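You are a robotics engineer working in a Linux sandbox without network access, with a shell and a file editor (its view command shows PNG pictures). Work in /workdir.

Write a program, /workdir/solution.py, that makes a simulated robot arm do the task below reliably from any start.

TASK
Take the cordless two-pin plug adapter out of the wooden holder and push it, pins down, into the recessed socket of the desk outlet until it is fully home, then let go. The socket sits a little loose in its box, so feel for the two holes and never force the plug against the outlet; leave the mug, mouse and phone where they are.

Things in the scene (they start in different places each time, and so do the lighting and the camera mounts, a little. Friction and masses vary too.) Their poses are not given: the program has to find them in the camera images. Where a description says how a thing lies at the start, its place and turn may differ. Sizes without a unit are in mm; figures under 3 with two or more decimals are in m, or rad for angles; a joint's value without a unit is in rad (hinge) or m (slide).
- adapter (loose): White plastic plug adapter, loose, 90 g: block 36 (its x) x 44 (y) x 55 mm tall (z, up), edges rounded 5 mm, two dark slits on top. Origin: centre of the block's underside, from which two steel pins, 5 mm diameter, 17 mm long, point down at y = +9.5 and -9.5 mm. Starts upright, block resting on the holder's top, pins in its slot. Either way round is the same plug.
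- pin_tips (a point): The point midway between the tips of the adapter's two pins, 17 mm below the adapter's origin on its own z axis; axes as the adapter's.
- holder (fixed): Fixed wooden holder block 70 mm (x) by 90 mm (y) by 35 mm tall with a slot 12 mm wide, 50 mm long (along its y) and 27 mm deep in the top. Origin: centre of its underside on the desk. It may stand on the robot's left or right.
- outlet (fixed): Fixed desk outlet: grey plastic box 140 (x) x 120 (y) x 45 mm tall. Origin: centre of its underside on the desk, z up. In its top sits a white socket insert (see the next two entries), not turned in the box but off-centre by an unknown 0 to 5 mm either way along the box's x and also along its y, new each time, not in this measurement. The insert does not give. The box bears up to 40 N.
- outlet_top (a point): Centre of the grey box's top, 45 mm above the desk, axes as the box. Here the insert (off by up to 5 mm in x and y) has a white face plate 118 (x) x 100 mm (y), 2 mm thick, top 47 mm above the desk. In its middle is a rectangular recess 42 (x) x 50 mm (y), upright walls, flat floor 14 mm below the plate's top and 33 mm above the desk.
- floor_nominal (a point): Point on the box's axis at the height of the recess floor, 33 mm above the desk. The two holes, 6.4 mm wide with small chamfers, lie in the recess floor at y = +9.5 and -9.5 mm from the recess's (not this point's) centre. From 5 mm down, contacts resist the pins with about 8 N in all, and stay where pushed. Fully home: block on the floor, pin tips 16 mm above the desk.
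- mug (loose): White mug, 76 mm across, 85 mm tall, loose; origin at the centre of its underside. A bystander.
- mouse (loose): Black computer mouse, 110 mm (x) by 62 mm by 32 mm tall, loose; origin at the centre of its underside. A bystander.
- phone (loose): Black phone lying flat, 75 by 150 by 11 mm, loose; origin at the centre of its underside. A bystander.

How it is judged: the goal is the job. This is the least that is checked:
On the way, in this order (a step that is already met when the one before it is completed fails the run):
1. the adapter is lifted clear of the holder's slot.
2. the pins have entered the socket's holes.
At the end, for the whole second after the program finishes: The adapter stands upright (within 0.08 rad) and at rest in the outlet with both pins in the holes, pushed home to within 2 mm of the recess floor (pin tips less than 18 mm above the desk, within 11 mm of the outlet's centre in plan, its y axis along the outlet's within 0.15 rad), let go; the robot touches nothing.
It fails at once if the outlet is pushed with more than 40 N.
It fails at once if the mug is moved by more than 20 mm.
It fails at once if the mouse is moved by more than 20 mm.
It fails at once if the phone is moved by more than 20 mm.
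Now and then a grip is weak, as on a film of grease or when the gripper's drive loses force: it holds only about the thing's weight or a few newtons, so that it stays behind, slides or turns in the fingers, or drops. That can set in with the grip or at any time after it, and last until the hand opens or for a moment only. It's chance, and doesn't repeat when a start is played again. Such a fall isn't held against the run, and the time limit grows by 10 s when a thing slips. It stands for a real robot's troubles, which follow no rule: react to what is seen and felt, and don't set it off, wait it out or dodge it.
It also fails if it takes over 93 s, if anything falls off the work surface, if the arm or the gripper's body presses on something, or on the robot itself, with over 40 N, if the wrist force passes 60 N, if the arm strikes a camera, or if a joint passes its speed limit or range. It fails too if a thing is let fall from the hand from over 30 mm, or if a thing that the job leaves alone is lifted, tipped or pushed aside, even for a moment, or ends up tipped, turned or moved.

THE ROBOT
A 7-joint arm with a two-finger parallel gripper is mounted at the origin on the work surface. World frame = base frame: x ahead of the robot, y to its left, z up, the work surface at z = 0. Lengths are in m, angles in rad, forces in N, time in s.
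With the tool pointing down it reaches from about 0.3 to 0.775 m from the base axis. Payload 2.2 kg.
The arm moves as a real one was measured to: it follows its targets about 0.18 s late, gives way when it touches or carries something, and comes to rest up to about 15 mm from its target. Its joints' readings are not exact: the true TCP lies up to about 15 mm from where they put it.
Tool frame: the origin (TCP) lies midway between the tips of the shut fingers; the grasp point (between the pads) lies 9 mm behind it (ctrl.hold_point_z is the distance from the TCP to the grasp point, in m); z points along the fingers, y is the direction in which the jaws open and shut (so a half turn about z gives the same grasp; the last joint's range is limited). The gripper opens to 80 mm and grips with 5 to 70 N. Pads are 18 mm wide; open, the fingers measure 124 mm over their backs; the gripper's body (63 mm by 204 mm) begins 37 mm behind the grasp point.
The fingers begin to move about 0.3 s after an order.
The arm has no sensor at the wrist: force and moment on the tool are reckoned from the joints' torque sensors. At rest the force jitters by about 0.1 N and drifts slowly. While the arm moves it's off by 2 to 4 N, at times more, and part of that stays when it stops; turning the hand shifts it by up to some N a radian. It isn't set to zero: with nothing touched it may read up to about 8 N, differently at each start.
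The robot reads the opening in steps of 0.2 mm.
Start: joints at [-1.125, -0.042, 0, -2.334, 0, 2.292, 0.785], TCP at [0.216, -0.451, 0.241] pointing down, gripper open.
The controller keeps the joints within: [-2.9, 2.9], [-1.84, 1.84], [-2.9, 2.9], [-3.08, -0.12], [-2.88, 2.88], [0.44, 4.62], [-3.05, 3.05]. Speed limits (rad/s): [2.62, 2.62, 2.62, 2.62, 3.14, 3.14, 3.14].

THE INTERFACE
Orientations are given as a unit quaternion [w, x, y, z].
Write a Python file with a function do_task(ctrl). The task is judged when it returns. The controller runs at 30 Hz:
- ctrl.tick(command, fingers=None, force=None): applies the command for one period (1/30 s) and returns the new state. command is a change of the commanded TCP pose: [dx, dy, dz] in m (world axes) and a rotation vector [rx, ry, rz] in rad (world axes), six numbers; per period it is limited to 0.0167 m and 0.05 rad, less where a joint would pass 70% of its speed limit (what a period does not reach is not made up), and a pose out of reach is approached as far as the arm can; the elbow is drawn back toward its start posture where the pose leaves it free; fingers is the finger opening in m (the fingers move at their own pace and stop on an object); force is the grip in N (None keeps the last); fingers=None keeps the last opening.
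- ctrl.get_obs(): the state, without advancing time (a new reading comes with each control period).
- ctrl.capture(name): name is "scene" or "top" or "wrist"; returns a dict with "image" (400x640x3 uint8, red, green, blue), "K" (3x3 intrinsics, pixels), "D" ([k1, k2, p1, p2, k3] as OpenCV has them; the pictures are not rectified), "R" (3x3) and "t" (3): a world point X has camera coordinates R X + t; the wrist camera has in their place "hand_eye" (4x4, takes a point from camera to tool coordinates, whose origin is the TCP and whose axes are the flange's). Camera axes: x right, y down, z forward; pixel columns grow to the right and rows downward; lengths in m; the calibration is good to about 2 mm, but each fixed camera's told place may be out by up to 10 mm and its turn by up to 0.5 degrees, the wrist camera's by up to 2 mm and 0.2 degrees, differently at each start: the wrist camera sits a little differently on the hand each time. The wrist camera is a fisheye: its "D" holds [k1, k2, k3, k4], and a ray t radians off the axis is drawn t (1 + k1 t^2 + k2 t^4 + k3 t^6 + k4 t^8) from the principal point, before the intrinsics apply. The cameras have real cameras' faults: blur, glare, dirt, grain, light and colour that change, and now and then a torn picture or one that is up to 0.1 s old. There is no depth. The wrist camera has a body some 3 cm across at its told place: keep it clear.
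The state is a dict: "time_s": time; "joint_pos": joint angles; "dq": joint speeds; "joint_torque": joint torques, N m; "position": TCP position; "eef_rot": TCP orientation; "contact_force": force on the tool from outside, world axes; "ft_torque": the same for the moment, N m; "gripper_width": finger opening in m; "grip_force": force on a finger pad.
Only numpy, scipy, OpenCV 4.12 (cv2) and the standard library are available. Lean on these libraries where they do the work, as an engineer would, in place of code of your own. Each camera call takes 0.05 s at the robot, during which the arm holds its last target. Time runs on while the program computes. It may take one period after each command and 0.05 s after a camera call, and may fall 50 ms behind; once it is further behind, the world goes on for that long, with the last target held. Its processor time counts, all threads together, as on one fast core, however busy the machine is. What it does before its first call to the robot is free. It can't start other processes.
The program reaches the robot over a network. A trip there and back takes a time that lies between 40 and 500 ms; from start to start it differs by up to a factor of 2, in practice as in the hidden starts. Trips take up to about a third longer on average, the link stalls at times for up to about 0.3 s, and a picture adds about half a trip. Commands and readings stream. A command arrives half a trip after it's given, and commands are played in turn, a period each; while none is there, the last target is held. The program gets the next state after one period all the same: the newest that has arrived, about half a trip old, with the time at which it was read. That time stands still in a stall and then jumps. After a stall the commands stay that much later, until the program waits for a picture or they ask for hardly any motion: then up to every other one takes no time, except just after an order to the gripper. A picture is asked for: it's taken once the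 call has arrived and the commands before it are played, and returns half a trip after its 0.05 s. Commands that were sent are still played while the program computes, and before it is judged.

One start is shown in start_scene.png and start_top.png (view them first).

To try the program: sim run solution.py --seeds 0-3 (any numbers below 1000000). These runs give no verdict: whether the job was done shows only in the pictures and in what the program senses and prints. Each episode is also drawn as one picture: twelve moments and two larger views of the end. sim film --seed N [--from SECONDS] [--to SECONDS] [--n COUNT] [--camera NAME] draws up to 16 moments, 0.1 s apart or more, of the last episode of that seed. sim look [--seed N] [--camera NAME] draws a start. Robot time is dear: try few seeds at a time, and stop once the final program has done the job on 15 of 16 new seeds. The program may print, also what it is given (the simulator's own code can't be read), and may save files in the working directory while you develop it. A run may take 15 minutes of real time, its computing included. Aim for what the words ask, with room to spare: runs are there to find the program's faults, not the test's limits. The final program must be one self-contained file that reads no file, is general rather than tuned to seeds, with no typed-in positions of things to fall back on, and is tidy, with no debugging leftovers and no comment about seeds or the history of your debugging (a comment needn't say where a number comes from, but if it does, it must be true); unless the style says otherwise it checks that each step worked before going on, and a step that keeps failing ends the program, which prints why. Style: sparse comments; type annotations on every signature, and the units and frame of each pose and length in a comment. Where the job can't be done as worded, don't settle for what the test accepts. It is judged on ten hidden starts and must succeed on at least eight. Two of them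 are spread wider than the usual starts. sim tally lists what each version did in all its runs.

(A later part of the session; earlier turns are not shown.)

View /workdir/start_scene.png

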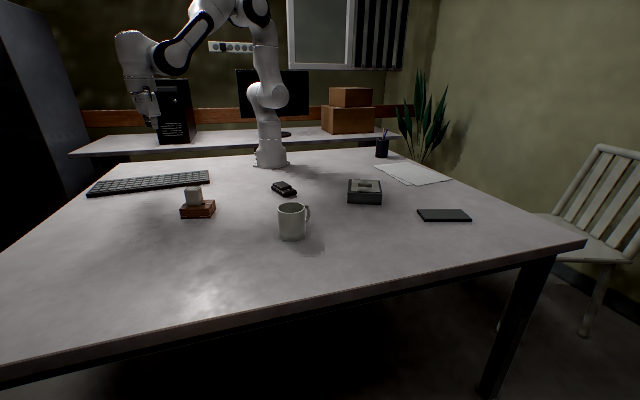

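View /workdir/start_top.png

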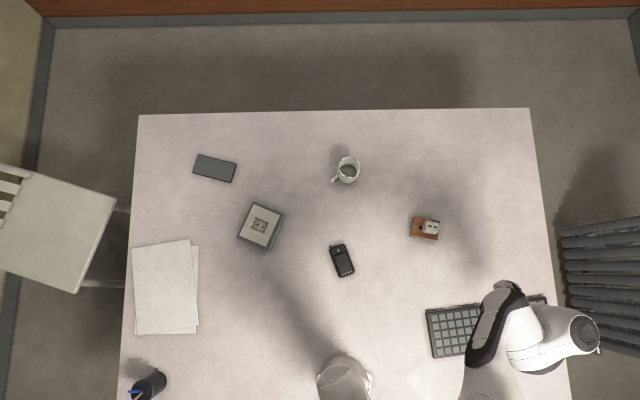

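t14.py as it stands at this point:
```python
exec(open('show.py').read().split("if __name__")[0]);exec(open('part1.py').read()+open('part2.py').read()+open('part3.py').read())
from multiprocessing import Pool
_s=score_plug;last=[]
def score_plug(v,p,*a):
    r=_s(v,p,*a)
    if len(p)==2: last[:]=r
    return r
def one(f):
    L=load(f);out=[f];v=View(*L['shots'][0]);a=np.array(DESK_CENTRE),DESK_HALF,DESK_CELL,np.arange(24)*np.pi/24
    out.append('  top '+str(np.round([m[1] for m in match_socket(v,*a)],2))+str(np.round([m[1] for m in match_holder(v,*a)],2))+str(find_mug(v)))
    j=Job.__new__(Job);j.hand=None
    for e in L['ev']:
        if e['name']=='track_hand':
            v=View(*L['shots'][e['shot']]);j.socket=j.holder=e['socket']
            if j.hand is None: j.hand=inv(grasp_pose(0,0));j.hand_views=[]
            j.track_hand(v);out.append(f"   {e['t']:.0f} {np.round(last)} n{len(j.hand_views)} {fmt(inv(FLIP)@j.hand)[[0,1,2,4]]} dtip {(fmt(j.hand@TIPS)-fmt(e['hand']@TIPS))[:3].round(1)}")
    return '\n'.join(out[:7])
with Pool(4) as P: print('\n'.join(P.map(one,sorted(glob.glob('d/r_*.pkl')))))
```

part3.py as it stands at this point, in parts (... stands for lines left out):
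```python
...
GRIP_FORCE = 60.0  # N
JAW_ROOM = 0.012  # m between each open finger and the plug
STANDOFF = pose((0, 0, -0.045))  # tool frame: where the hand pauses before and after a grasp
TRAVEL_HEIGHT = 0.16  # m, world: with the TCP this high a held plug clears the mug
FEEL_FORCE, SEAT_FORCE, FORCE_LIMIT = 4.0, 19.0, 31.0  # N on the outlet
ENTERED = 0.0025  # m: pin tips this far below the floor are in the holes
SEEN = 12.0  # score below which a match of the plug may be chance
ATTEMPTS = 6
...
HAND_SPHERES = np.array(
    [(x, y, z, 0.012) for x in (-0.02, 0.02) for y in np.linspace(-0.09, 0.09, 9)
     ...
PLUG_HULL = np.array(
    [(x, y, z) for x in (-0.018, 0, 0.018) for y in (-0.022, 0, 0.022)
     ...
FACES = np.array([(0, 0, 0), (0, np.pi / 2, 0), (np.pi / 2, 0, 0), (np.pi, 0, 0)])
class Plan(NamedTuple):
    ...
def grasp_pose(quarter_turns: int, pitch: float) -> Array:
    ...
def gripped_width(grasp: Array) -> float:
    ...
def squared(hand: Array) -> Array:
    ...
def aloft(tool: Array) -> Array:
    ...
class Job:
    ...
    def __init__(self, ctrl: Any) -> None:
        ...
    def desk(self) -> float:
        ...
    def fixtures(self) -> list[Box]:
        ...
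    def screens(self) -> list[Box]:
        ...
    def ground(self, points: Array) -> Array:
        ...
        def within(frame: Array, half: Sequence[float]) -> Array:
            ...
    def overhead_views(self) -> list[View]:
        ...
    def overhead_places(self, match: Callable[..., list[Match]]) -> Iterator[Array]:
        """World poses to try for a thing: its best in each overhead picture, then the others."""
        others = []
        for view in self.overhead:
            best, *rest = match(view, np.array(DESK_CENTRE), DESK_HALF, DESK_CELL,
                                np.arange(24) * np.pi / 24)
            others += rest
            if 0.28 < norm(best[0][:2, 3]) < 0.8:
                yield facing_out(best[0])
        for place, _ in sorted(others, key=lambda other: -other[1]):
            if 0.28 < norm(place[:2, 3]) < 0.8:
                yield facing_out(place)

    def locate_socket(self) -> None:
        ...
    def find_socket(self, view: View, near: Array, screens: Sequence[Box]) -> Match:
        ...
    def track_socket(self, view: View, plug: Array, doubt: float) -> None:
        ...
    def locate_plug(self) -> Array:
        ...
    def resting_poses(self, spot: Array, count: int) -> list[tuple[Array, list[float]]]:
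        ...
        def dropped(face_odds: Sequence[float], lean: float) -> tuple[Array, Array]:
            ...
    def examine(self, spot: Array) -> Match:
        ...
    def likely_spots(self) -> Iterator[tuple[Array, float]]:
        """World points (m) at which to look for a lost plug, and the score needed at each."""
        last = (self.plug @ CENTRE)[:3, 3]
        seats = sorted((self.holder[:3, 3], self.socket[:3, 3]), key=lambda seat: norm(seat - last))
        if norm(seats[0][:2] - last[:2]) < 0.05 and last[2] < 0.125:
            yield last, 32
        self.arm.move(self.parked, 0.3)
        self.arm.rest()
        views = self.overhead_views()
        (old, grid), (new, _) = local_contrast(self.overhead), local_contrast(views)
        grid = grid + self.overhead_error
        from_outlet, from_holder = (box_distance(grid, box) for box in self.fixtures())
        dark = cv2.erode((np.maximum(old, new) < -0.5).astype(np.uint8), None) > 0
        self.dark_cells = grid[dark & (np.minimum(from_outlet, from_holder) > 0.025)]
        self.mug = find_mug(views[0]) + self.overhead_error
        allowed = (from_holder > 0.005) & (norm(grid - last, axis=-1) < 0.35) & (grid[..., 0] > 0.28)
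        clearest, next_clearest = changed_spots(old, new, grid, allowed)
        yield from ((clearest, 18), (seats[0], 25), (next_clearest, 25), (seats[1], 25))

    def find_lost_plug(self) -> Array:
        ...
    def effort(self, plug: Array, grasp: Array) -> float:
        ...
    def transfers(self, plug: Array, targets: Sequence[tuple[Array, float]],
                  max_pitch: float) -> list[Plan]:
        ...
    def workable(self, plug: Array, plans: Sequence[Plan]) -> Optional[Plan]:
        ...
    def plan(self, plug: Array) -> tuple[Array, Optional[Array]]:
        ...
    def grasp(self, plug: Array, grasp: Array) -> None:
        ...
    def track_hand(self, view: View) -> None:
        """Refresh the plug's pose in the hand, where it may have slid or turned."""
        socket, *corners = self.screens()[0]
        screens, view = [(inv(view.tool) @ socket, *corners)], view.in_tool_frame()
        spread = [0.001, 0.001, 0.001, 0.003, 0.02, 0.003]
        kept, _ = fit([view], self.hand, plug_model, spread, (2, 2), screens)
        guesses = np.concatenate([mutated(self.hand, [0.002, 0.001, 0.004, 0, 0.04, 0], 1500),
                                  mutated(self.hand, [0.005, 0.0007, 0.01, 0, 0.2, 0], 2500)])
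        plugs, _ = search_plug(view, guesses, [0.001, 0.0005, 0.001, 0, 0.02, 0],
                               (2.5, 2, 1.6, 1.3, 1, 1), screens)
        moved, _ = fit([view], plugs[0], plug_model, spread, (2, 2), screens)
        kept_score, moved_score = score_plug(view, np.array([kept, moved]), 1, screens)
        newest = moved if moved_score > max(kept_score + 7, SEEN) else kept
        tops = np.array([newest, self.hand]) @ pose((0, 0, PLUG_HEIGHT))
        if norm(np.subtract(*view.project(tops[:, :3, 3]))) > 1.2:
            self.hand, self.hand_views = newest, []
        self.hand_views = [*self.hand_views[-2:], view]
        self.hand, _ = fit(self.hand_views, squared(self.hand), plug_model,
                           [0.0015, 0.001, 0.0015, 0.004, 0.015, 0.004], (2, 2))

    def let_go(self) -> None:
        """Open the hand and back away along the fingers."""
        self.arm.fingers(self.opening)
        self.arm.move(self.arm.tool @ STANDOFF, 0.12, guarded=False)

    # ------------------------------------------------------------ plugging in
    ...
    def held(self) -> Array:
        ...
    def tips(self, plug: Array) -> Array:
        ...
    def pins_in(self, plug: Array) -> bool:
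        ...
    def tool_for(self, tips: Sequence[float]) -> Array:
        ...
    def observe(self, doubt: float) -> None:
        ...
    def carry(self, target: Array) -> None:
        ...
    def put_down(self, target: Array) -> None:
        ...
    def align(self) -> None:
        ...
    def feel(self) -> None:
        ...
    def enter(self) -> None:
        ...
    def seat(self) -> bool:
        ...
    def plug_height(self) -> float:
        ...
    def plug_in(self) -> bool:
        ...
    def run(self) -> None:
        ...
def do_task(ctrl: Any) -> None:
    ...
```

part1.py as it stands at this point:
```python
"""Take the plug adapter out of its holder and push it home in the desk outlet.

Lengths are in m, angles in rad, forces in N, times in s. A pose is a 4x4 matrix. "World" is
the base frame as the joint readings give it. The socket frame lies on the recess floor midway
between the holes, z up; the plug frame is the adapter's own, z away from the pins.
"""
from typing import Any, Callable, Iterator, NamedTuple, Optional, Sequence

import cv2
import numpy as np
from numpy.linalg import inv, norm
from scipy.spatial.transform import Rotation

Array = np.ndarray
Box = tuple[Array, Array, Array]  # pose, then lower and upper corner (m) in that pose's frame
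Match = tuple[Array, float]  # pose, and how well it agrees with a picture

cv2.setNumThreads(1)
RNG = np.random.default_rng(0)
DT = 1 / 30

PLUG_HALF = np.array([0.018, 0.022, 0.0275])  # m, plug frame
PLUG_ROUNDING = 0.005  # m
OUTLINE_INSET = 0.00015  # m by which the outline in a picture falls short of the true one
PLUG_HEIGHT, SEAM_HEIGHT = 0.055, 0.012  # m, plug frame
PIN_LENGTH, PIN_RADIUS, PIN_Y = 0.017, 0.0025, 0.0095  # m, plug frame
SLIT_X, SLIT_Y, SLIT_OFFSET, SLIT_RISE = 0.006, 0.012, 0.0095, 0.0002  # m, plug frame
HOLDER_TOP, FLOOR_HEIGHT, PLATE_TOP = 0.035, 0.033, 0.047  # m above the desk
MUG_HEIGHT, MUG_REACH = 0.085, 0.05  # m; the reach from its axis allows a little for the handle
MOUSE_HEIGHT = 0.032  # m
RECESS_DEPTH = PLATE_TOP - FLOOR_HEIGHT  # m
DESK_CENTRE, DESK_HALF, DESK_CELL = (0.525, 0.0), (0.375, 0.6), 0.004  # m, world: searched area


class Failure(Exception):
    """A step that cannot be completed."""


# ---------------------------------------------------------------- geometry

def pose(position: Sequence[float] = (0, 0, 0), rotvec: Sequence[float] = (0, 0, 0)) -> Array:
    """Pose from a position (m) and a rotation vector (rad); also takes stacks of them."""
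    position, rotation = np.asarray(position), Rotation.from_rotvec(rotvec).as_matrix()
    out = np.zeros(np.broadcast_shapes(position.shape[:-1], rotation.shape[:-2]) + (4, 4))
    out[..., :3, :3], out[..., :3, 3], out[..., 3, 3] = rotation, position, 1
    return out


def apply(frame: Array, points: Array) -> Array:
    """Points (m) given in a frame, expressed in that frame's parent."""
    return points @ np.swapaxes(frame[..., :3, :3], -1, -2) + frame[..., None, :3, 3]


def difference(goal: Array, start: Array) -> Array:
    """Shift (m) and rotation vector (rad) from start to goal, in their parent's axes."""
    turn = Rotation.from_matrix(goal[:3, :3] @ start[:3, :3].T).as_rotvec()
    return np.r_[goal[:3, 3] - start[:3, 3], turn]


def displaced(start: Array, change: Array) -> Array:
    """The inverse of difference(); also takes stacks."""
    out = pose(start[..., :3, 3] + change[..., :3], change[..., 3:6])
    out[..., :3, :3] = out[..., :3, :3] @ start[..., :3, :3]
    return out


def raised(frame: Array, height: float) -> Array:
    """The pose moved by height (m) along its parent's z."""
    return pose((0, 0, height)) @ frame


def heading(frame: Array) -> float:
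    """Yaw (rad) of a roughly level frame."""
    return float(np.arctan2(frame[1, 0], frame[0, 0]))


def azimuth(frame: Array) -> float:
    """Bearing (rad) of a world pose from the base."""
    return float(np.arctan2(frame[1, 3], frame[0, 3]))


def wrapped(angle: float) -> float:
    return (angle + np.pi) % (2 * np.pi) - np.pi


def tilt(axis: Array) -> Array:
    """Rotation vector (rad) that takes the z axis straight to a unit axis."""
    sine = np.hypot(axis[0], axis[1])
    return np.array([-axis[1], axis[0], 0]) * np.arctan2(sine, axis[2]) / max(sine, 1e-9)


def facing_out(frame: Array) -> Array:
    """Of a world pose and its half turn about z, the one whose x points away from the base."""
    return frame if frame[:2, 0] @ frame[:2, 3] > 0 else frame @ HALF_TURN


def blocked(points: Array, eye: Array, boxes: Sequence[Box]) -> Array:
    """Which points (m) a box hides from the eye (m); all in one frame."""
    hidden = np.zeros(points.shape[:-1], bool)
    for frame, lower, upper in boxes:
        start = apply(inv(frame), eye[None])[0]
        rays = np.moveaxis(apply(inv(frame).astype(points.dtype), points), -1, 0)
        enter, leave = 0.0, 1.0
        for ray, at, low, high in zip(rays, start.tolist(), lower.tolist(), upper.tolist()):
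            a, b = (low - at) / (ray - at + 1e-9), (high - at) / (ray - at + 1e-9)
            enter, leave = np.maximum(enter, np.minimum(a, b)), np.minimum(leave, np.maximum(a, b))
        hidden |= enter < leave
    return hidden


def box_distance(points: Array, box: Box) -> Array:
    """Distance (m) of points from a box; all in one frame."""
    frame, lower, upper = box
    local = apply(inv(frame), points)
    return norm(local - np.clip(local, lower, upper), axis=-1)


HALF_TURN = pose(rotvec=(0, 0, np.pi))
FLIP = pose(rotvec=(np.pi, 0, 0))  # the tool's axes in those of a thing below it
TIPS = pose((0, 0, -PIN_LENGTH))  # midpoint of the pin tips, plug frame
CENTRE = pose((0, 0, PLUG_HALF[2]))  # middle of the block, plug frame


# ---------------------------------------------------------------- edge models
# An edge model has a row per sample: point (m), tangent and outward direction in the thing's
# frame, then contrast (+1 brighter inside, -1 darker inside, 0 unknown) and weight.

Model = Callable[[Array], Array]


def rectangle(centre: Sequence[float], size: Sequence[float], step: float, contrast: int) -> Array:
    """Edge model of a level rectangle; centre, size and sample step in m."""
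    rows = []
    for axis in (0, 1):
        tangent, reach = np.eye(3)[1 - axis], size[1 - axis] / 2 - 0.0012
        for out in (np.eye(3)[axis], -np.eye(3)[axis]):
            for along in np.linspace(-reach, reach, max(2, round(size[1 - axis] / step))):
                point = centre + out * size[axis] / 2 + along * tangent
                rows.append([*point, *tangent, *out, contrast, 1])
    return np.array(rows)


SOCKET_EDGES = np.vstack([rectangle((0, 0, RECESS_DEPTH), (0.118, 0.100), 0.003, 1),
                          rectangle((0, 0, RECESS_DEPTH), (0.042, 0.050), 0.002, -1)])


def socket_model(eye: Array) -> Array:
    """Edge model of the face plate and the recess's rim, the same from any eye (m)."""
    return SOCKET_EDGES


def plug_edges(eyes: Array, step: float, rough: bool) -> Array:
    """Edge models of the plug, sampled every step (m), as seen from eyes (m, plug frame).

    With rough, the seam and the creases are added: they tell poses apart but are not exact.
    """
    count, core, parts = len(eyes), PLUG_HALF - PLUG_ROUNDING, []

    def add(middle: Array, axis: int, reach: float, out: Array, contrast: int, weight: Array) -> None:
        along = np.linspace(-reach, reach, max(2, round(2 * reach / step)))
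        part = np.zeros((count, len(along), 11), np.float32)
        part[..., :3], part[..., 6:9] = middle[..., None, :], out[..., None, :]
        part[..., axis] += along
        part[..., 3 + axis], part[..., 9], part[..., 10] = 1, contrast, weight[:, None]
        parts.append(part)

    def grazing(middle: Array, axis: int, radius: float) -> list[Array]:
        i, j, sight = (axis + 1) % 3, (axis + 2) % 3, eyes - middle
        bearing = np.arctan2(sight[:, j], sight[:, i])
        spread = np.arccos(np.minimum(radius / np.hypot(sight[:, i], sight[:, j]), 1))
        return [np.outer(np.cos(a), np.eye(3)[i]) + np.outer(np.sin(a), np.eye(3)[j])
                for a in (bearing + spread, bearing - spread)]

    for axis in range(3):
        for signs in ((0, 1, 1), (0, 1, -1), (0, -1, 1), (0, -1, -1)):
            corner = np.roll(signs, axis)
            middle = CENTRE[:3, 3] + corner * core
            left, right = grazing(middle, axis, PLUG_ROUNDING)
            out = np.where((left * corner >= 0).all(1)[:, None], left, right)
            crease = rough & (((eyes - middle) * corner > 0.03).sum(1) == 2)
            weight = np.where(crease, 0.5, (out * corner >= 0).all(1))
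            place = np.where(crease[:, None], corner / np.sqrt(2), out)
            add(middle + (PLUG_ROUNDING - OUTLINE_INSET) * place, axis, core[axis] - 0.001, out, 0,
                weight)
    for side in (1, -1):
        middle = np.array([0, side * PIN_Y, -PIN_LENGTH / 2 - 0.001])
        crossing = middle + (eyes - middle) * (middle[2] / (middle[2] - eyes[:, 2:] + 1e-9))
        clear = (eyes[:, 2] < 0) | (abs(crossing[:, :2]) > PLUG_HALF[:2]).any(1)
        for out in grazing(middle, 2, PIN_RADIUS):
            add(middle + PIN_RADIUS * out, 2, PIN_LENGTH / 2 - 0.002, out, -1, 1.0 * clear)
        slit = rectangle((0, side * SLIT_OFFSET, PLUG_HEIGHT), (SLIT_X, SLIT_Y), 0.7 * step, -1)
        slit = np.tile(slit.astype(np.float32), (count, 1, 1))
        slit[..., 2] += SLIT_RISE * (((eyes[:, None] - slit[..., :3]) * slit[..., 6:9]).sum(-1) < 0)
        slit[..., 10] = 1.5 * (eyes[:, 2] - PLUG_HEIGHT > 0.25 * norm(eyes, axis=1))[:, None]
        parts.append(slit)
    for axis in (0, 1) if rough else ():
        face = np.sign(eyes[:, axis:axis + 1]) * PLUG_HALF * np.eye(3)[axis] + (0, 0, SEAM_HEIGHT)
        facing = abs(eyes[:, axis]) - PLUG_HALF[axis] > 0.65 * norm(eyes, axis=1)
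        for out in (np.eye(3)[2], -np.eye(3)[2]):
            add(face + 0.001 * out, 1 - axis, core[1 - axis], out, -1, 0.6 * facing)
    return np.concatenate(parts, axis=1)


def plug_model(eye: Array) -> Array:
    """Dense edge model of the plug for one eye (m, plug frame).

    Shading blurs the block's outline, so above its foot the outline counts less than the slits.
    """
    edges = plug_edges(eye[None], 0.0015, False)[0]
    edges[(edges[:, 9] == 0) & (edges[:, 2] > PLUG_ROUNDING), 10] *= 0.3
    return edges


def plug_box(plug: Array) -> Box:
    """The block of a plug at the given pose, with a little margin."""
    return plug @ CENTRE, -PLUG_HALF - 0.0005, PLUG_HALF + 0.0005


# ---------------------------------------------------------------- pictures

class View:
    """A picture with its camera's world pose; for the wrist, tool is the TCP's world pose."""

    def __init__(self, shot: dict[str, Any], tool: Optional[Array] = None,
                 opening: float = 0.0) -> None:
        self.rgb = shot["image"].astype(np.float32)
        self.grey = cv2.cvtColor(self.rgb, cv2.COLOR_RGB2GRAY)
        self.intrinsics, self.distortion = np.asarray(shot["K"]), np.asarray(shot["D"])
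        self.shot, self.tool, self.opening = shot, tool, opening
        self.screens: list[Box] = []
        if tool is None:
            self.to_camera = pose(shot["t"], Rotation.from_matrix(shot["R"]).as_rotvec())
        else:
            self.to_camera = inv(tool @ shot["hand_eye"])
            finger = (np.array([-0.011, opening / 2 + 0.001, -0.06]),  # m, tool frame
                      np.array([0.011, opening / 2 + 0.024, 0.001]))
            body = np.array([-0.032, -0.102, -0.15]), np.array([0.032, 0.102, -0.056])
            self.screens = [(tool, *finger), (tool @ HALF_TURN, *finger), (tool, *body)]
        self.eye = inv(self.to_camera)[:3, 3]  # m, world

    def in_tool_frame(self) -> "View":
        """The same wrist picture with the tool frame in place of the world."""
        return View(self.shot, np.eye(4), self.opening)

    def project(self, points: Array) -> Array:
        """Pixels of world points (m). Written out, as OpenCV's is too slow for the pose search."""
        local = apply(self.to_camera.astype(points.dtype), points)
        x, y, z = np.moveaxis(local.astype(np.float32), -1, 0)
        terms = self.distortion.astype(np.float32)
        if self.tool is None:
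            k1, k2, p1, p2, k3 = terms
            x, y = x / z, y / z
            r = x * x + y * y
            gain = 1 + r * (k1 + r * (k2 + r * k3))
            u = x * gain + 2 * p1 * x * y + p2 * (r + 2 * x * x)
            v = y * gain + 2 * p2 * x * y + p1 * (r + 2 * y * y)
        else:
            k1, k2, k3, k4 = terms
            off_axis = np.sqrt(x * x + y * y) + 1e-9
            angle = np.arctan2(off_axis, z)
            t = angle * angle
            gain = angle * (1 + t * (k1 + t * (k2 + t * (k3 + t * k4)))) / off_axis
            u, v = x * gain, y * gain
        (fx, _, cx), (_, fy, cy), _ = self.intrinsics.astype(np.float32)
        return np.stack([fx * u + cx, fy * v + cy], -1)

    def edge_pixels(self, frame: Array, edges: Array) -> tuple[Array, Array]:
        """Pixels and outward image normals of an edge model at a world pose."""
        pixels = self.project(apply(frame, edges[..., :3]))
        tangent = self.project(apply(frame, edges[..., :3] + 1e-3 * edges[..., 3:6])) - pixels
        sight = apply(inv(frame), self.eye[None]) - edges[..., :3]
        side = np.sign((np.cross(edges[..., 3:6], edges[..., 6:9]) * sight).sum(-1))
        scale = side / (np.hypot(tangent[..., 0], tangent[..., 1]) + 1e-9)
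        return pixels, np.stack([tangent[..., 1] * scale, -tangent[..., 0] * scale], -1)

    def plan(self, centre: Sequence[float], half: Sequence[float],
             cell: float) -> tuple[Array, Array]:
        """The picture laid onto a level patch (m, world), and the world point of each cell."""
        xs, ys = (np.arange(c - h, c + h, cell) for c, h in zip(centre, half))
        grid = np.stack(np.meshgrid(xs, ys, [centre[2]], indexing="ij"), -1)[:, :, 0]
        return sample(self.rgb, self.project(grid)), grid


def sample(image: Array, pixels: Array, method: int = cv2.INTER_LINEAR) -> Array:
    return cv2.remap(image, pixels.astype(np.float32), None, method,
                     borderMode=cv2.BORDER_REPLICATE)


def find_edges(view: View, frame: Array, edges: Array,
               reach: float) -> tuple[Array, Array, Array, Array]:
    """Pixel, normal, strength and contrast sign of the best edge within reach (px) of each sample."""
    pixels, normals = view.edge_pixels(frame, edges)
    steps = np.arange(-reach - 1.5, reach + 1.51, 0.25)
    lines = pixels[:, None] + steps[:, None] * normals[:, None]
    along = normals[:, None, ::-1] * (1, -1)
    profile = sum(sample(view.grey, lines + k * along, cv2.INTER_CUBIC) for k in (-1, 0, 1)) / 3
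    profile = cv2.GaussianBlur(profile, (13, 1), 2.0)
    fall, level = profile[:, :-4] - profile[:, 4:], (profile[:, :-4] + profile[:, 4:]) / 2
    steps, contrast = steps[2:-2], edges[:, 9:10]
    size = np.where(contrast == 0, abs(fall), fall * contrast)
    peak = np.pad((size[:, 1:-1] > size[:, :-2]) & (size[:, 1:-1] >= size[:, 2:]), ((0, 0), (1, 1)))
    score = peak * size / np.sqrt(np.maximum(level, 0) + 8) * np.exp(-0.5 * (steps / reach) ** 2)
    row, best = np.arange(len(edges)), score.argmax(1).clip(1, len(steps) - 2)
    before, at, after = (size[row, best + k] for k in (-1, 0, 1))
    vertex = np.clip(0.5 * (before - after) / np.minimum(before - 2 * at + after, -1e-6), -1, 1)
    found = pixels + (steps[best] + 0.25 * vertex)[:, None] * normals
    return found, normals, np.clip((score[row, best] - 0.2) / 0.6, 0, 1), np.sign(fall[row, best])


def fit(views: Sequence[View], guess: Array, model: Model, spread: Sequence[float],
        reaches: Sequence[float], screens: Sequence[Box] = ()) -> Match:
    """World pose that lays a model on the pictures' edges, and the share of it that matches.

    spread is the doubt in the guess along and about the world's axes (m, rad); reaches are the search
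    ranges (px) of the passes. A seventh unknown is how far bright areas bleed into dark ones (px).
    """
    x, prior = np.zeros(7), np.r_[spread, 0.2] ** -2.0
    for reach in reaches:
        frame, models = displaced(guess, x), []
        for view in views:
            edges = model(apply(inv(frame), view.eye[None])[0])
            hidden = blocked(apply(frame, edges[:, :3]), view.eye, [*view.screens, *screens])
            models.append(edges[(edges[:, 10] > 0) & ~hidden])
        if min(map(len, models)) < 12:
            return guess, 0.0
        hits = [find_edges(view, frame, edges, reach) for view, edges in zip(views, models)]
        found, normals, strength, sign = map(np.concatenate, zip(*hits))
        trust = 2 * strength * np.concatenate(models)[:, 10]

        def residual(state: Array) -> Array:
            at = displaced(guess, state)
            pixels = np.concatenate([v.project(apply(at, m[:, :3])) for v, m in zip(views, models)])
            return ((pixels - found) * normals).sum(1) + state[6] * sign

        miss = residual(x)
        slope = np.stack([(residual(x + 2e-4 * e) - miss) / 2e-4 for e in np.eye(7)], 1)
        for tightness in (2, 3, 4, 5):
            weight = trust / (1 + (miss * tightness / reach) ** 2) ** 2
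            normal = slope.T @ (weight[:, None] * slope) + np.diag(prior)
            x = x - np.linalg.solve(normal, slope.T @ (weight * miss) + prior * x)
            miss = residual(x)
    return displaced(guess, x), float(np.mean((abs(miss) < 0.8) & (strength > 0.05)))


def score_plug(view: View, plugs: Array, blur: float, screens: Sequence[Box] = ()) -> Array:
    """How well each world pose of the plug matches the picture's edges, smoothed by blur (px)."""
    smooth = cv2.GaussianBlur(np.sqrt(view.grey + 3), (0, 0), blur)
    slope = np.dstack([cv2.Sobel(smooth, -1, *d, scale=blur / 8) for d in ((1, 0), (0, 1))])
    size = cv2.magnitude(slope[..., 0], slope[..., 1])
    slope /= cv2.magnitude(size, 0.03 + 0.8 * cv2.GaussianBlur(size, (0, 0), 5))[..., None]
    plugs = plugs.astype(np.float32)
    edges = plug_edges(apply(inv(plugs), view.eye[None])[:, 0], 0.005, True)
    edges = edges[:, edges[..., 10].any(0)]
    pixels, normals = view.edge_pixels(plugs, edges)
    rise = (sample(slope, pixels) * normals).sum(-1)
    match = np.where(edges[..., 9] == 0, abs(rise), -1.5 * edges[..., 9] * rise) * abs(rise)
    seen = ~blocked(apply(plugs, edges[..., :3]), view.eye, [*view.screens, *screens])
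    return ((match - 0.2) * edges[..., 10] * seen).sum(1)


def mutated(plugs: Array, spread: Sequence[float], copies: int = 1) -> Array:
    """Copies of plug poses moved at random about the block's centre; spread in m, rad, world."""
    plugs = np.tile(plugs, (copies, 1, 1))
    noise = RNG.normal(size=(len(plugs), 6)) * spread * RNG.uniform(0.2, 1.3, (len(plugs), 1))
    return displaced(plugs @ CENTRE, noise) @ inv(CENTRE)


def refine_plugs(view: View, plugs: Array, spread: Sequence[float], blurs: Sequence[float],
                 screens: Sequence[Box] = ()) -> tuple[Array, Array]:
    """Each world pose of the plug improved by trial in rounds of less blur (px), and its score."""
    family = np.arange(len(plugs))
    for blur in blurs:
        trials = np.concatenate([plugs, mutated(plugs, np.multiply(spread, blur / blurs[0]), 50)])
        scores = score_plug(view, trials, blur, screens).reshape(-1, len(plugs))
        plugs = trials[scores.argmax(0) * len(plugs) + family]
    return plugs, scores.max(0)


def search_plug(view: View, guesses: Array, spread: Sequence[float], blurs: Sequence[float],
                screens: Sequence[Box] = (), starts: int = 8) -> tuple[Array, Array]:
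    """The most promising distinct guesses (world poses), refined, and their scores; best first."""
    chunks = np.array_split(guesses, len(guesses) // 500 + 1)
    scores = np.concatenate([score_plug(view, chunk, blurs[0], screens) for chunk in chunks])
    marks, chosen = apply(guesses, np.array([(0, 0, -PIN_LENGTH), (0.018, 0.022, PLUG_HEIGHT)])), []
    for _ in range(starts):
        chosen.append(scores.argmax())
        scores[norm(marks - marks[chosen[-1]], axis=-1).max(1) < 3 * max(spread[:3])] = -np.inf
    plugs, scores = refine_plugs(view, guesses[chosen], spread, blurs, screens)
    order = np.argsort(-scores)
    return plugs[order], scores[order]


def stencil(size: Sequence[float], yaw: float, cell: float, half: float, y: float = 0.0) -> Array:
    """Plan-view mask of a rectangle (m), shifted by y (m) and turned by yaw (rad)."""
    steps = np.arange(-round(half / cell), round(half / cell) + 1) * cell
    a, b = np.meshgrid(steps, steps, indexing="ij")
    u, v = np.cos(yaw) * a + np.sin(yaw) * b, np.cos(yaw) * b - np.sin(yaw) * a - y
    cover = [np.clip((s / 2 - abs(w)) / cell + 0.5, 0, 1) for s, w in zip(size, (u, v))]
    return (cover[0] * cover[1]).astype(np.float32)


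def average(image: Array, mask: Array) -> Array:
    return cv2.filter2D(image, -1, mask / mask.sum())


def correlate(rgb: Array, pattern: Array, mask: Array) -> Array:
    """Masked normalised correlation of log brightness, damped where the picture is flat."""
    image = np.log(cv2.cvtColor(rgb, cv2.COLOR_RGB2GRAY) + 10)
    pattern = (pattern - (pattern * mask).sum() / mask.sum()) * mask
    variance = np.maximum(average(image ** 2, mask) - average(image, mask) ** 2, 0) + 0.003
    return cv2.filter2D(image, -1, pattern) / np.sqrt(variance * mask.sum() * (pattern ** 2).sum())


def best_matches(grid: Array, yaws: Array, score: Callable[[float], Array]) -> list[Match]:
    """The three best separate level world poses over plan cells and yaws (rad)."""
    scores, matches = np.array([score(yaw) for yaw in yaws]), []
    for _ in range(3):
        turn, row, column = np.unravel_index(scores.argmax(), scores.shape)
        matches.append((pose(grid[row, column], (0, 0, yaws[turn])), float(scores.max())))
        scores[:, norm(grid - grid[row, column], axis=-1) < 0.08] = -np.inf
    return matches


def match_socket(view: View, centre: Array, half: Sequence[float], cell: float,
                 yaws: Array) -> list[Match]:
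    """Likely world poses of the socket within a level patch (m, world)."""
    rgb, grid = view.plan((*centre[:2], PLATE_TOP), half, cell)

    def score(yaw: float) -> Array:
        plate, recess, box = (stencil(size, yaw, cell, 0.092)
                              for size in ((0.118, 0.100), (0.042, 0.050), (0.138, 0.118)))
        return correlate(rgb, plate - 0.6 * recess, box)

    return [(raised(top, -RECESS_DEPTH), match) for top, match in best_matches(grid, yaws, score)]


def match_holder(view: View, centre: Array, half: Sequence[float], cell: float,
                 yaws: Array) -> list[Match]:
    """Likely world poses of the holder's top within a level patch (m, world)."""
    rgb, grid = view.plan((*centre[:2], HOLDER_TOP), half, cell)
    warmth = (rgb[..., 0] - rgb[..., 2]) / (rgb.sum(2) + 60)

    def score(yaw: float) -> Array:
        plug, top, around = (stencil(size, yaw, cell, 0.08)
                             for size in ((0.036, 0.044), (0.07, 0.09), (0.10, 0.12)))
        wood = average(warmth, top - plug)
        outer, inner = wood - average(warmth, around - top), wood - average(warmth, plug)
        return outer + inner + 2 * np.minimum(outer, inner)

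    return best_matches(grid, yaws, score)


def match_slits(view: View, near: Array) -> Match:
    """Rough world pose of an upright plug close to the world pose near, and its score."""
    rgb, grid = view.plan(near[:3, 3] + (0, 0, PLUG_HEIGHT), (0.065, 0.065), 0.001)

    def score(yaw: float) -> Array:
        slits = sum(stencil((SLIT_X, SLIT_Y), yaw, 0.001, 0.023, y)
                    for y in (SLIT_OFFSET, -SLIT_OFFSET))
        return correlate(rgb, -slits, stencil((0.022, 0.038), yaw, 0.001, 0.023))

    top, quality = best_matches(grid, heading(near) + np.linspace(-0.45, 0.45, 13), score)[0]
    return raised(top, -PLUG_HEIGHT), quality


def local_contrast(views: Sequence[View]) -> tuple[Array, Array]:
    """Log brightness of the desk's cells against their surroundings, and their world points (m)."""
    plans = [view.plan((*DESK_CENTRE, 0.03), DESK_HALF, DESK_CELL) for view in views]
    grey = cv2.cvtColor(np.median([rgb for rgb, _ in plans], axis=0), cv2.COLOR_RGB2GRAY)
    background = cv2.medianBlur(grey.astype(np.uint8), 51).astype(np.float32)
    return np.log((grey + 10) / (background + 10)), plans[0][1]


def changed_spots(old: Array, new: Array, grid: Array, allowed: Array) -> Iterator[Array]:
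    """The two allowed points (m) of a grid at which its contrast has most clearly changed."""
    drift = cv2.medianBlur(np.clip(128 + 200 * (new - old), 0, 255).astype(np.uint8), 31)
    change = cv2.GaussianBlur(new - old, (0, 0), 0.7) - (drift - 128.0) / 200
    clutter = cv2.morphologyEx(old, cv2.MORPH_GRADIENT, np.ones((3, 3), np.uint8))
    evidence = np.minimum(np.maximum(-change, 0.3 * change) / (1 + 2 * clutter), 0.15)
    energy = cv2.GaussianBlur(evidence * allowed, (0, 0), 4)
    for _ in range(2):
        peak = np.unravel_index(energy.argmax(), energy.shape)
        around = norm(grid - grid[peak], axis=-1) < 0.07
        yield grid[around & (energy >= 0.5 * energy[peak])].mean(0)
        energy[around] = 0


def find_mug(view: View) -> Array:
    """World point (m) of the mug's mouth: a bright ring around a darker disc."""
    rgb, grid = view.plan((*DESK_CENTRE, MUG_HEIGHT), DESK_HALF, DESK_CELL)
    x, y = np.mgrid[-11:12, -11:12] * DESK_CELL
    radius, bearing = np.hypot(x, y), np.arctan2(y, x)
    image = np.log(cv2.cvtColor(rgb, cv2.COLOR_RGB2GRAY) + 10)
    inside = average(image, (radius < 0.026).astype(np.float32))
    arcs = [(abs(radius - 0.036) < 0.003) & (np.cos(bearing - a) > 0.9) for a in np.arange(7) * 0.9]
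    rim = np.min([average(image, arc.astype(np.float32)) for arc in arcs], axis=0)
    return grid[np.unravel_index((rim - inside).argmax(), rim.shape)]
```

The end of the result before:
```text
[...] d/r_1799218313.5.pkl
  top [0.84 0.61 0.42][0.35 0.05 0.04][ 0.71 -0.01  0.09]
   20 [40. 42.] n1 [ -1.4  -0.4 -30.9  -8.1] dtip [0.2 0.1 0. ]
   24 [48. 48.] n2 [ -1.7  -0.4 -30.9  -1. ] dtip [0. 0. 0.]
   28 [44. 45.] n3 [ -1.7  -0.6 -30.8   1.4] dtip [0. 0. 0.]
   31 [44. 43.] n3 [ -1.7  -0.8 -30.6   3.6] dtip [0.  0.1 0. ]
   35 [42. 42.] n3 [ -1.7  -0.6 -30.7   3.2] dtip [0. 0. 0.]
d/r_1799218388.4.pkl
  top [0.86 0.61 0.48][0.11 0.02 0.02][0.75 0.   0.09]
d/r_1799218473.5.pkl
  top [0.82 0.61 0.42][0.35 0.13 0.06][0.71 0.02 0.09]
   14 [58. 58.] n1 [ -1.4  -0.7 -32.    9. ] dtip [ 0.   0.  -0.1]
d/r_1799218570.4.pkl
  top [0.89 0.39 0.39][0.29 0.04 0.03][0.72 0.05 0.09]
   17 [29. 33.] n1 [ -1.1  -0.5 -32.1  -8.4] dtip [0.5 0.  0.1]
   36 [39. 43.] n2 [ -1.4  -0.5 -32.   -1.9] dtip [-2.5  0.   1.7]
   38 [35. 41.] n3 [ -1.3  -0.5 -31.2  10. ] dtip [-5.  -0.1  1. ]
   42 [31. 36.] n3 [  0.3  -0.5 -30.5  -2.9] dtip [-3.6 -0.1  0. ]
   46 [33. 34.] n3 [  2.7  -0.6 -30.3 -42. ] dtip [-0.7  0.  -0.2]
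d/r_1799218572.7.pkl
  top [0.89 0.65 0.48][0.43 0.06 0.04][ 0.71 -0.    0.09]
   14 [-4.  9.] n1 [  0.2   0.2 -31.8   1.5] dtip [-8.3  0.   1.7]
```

```bash
cd /workdir; python3 - <<'E'
def rep(a,b,n=1):
    global s
    assert s.count(a)==n,(a,s.count(a))
    s=s.replace(a,b)
s=open('part3.py').read()
a=s.index('        kept_score, moved_score =');b=s.index('    def let_go')
s=s[:a]+'''        rivals = np.array([self.hand, kept, moved])
        tops = view.project(apply(rivals, np.array([(0, 0, PLUG_HEIGHT)])))[:, 0]
        shifted = norm(tops - tops[0], axis=1) > 1.2  # px
        views = [*self.hand_views[-2:], view]
        judges = [view] if shifted.any() else views
        _, kept_score, moved_score = sum(score_plug(v, rivals, 1, screens * (v is view))
                                         for v in judges)
        choice = 2 if moved_score > max(kept_score + 3, SEEN) else 1
        self.hand_views = [view] if shifted[choice] else views
        self.hand, _ = fit(self.hand_views, squared(rivals[choice]), plug_model,
                           [0.0015, 0.001, 0.0015, 0.004, 0.015, 0.004], (2, 2))

'''+s[b:]
rep("(grid[..., 0] > 0.28)","(grid[..., 0] > NEAR)")
rep("0.28 < norm","NEAR < norm",2);rep("3]) < 0.8:","3]) < FAR:",2)
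open('part3.py','w').write(s)
s=open('part1.py').read()
rep("(rim - inside).argmax()","((rim - inside) * (grid[..., 0] > NEAR)).argmax()")
rep("\n\nclass Failure","NEAR, FAR = 0.28, 0.8  # m from the base: the arm's working range\n\n\nclass Failure")
open('part1.py','w').write(s)
E
sed -i 's/len(p)==2/len(p)==3/' t14.py; OMP_NUM_THREADS=1 python3 t14.py | tail -42
(cat part1.py part2.py part3.py devtail.py; echo 'WINDOW=(35,75)'; cat extra3.py) > dev.py; sim run dev.py --seeds 22-25 | grep -v -e drawn
```

```text
d/r_1799217166.4.pkl
  top [0.89 0.58 0.44][0.33 0.04 0.03][ 0.71 -0.02  0.09]
   13 [-5. 38. 46.] n1 [ -1.4  -1.4 -30.6  10.8] dtip [ 0.3  0.  -0.4]
   17 [53. 53. 53.] n2 [ -1.4  -1.4 -30.9   4.7] dtip [ 0.3  0.  -0.3]
   21 [ 1.  1. 47.] n1 [ -1.   -1.4 -34.7 -11. ] dtip [ 0.4  0.3 -1.1]
   24 [46. 49. 50.] n2 [ -0.7  -1.6 -34.5 -12.1] dtip [ 0.3  0.  -0.7]
d/r_1799217206.4.pkl
  top [0.84 0.61 0.42][0.35 0.05 0.04][ 0.71 -0.01  0.09]
   15 [ 1. 35. 36.] n1 [ -1.3  -0.2 -31.3  -7.3] dtip [-0.2  0.  -0.2]
   19 [44. 45. 45.] n2 [ -1.2  -0.3 -30.9   0.1] dtip [ 0.3 -0.1 -0.5]
   23 [43. 42. 44.] n3 [ -1.1  -0.7 -30.6   5.2] dtip [ 0.4 -0.1 -0.8]
   26 [43. 43. 43.] n3 [ -1.1  -0.8 -30.4   7.3] dtip [ 0.5  0.1 -0.8]
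   36 [42. 43. 43.] n3 [ -1.1  -0.8 -30.4   7.7] dtip [ 0.6  0.1 -0.8]
d/r_1799218282.9.pkl
  top [0.88 0.48 0.41][0.4  0.07 0.05][ 0.74 -0.06  0.09]
   14 [ 8.  4. 56.] n1 [ -2.2   0.5 -30.7  -0.3] dtip [0. 0. 0.]
   18 [54. 54. 54.] n2 [ -2.2   0.5 -30.7  -0.2] dtip [0. 0. 0.]
   22 [52. 52. 52.] n3 [ -2.2   0.5 -30.7   0.3] dtip [0. 0. 0.]
   33 [50. 50. 51.] n3 [ -2.2   0.3 -30.7   1.9] dtip [0. 0. 0.]
   41 [52. 52. 52.] n3 [ -2.3   0.4 -30.7   2.5] dtip [0. 0. 0.]
d/r_1799218313.5.pkl
  top [0.84 0.61 0.42][0.35 0.05 0.04][ 0.71 -0.01  0.09]
   20 [ 7. 40. 42.] n1 [ -1.4  -0.4 -30.9  -8.1] dtip [0.2 0.1 0. ]
   24 [48. 48. 48.] n2 [ -1.7  -0.5 -30.9   0.1] dtip [0. 0. 0.]
   28 [44. 44. 44.] n3 [ -1.7  -0.6 -30.7   1.7] dtip [ 0.   0.  -0.1]
   31 [43. 44. 43.] n3 [ -1.7  -0.8 -30.6   3.7] dtip [0. 0. 0.]
   35 [42. 42. 42.] n3 [ -1.7  -0.6 -30.6   3.2] dtip [ 0.   0.1 -0.1]
d/r_1799218388.4.pkl
  top [0.86 0.61 0.48][0.11 0.02 0.02][0.75 0.   0.09]
d/r_1799218473.5.pkl
  top [0.82 0.61 0.42][0.35 0.13 0.06][0.71 0.02 0.09]
   14 [32. 58. 58.] n1 [ -1.4  -0.7 -32.    9. ] dtip [ 0.   0.  -0.1]
d/r_1799218570.4.pkl
  top [0.89 0.39 0.39][0.29 0.04 0.03][0.72 0.05 0.09]
   17 [ 9. 29. 33.] n1 [ -5.9  -0.6 -31.6  83.8] dtip [-5.9  0.1 -0.5]
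   36 [31. 38. 43.] n1 [  4.2  -0.6 -30.4 -73.6] dtip [4.4 0.1 0. ]
   38 [38. 37. 41.] n2 [  4.   -0.6 -30.3 -66.3] dtip [1.5 0.1 0. ]
   42 [33. 35. 36.] n3 [  3.1  -0.6 -30.5 -54.5] dtip [0.1 0.  0. ]
   46 [32. 32. 34.] n3 [  3.2  -0.6 -30.5 -55.8] dtip [0. 0. 0.]
d/r_1799218572.7.pkl
  top [0.89 0.65 0.48][0.43 0.06 0.04][ 0.71 -0.    0.09]
   14 [-7. -4.  9.] n1 [  0.1   0.2 -31.9   4.2] dtip [-8.4  0.   1.8]
seed 22: stopped at 93.01 s: out of time (93.01 s, 11.25 s of it while the program computed)
  peaks (forces smoothed over 0.04 s; joint_speed as a share of its limit): {'wrist_N': 2.75, 'joint_speed': 0.39}
  printed:
    5.3 locate_socket 614.2 212.3 35.0 0.0 0.0 355.9 q[1.]
    9.0 locate_plug 508.8 -252.1 36.7 -2.4 5.1 170.1 sc 41 q[0.65]
    9.0 plan 0.0 0.0 -32.0 0.0 0.0 0.0 q[]
    15.7 track_hand n1 sc 36 0.2 -0.7 -31.9 0.7 -0.7 0.6 q[0.45 0.46 0.44]
    15.7 grasp sc [42.9 36.5] q[]
       drop at tick 66
    19.2 observe RAISED the plug slipped out of the fingers
    19.2 carry RAISED the plug slipped out of the fingers
    the plug slipped out of the fingers
    30.9 examine 638.7 77.6 19.8 -1639.3 856.9 1655.0 spot [0.646 0.123 0.032] sc 42 q[]
    30.9 plan 5.0 0.0 -37.1 0.0 1600.0 0.0 LAYOVER -67.5 0.0 32.0 -0.0 1570.8 -0.0 q[]
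    43.2 grasp RAISED the fingers did not close on the plug
    the fingers did not close on the plug
    56.8 examine 642.7 79.6 19.6 -1677.6 815.4 1685.2 spot [0.654 0.123 0.032] sc 36 q[]
    56.8 plan 5.0 0.0 -37.1 0.0 1600.0 0.0 LAYOVER -67.5 0.0 32.0 -0.0 1570.8 -0.0 q[]
    68.5 grasp RAISED the fingers did not close on the plug
    the fingers did not close on the plug
    81.5 examine 635.2 74.9 18.0 -1649.6 840.9 1646.4 spot [0.647 0.12  0.032] sc 43 q[]
    81.5 plan 5.0 0.0 -36.6 0.0 1500.0 0.0 LAYOVER -67.5 0.0 32.0 -0.0 1570.8 -0.0 q[]
    /workdir/d/r_1799219895.4.pkl
seed 23: stopped at 93.01 s: out of time (93.01 s, 8.65 s of it while the program computed)
  peaks (forces smoothed over 0.04 s; joint_speed as a share of its limit): {'wrist_N': 1.96, 'joint_speed': 0.43}
  printed:
    3.5 locate_socket 546.7 -240.3 37.2 -0.0 -0.0 -263.7 q[1.]
    6.5 locate_plug 663.9 237.7 40.2 -1.5 -0.6 -370.9 sc 58 q[0.98]
    6.5 plan 0.0 0.0 -32.0 0.0 0.0 0.0 q[]
    13.4 track_hand n1 sc 59 -1.7 -0.6 -31.4 0.6 6.5 0.2 q[0.97 0.97 0.97]
    13.4 grasp sc [61.8 58.9] q[]
       drop at tick 62
    16.7 observe RAISED the plug slipped out of the fingers
    16.7 carry RAISED the plug slipped out of the fingers
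    the plug slipped out of the fingers
    26.2 examine 584.7 -112.1 25.3 1558.5 -201.8 -210.8 spot [ 0.587 -0.135  0.034] sc 56 q[]
    26.2 plan -0.0 5.0 -36.6 -1156.9 1156.9 1241.8 LAYOVER -59.4 -19.4 36.0 729.0 1760.0 1760.0 q[]
    the grip is weak: gripping again
    the grip is weak: gripping again
    40.3 grasp RAISED the grip stays weak
    the grip stays weak
    49.6 examine 588.3 -113.4 25.5 1551.5 -226.8 -228.3 spot [ 0.589 -0.136  0.034] sc 54 q[]
    49.6 plan -0.0 5.0 -36.6 -1156.9 1156.9 1241.8 LAYOVER -59.4 -19.4 36.0 729.0 1760.0 1760.0 q[]
    61.6 track_hand n1 sc 18 -43.0 1.3 1.9 1151.4 1151.8 1245.4 q[0.84 0.38 0.22]
    61.6 grasp sc [27.5 18. ] q[]
    laying the plug on the face plate to change the grasp
    67.2 track_hand n1 sc 50 -37.6 0.0 1.8 1144.3 1146.6 1246.9 q[0.46 0.84 0.91]
    70.7 track_hand n2 sc 47 -37.1 -0.2 2.5 1145.2 1149.2 1246.4 q[0.87 0.74 0.91]
    73.5 put_down  q[]
    73.9 plan -0.0 3.9 -33.9 -702.5 702.5 1454.2 q[]
    the grip is weak: gripping again
    84.2 track_hand n1 sc 53 -29.8 -0.5 -17.9 706.9 703.1 1458.5 q[0.89 0.89 0.9 ]
    84.2 grasp sc [53.6 52.6] q[]
    89.7 track_hand n2 sc 55 -29.9 -0.5 -18.1 704.8 699.7 1462.7 q[0.96 0.99 0.93]
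    /workdir/d/r_1799219900.5.pkl
seed 24: ran (87.73 s, 5.38 s of it while the program computed)
  peaks (forces smoothed over 0.04 s; joint_speed as a share of its limit): {'wrist_N': 19.07, 'joint_speed': 0.57}
  printed:
    6.3 locate_socket 482.8 247.1 34.4 -0.0 -0.0 -391.1 q[0.95]
    9.8 locate_plug 566.6 -243.5 37.3 -2.0 -3.4 25.2 sc 53 q[0.94]
    9.8 plan 0.0 0.0 -32.0 0.0 0.0 0.0 q[]
    17.6 track_hand n1 sc 46 -3.0 1.1 -31.5 1.1 -2.2 -0.9 q[0.94 0.93 0.93]
    17.6 grasp sc [47.3 46.2] q[]
       drop at tick 49
    20.7 carry RAISED the plug slipped out of the fingers
    the plug slipped out of the fingers
    33.3 examine 550.2 39.2 22.6 184.7 -2131.5 -2119.6 spot [0.545 0.066 0.031] sc 45 q[]
    33.3 plan -0.0 5.0 -36.6 -1156.9 1156.9 1241.8 LAYOVER -59.4 -19.4 36.0 729.0 1760.0 1760.0 q[]
    45.3 track_hand n1 sc 53 -37.0 0.9 3.4 1157.5 1153.8 1244.0 q[0.87 0.76 0.87]
    45.3 grasp sc [54.3 52.6] q[]
    laying the plug on the face plate to change the grasp
    49.8 track_hand n2 sc 51 -37.4 1.2 2.9 1159.0 1149.4 1241.0 q[0.86 0.92 0.88]
    53.4 track_hand n3 sc 49 -37.4 1.3 2.7 1157.8 1147.3 1241.0 q[0.8  0.79 0.85]
    56.7 put_down  q[]
    57.1 plan -0.0 3.9 -33.9 -702.5 702.5 1454.2 q[]
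    66.1 track_hand n1 sc 46 -29.6 0.9 -17.8 697.9 696.3 1457.1 q[0.81 0.85 0.88]
    66.1 grasp sc [49.3 46.4] q[]
    71.6 track_hand n2 sc 50 -29.5 1.0 -17.9 694.5 692.1 1458.1 q[0.88 0.83 0.85]
    75.9 track_hand n3 sc 50 -29.4 1.0 -17.9 693.5 690.4 1458.3 q[0.77 0.82 0.82]
    75.9 align tips [-1.8  1.  18.4] F [ 1.1 -2.5  0.6] q[]
    79.0 feel tips [-0.5 -0.4 -3.3] F [ 1.2 -2.2  1.1] q[]
    80.0 track_hand n3 sc 53 -29.5 1.0 -17.7 695.4 691.5 1458.1 q[0.82 0.89 0.83]
    80.0 enter tips [-0.7 -0.2 -5.1] F [ 0.2 -2.1  3. ] q[]
    83.4 seat tips [ -1.3  -1.5 -17.3] F [-4.1 -5.9 19.4] q[]
    86.2 plug_height 0.3 q[0.97]
    the plug is home
    /workdir/d/r_1799219867.8.pkl
seed 25: ran (32.52 s, 3.78 s of it while the program computed)
  peaks (forces smoothed over 0.04 s; joint_speed as a share of its limit): {'wrist_N': 2.77, 'joint_speed': 0.44}
  printed:
    3.9 locate_socket 375.2 -335.6 35.8 -0.0 -0.0 309.1 q[1.]
    7.2 locate_plug 560.4 193.8 32.5 25.2 6.7 -128.4 sc 45 q[0.79]
    7.2 plan 0.0 0.0 -32.0 0.0 0.0 0.0 q[]
    14.5 track_hand n1 sc 44 -1.7 0.6 -31.1 -2.6 -7.2 0.0 q[0.7  0.61 0.69]
    14.5 grasp sc [46.  43.9] q[]
       drop at tick 58
    17.7 carry RAISED the plug slipped out of the fingers
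    the plug slipped out of the fingers
    28.2 examine 450.3 -216.9 18.6 777.0 1419.2 -783.6 spot [ 0.477 -0.258  0.033] sc 61 q[]
    28.2 plan RAISED the plug lies where the hand cannot take it without touching something
    stopped: the plug lies where the hand cannot take it without touching something
    /workdir/d/r_1799219661.3.pkl
4 run
```

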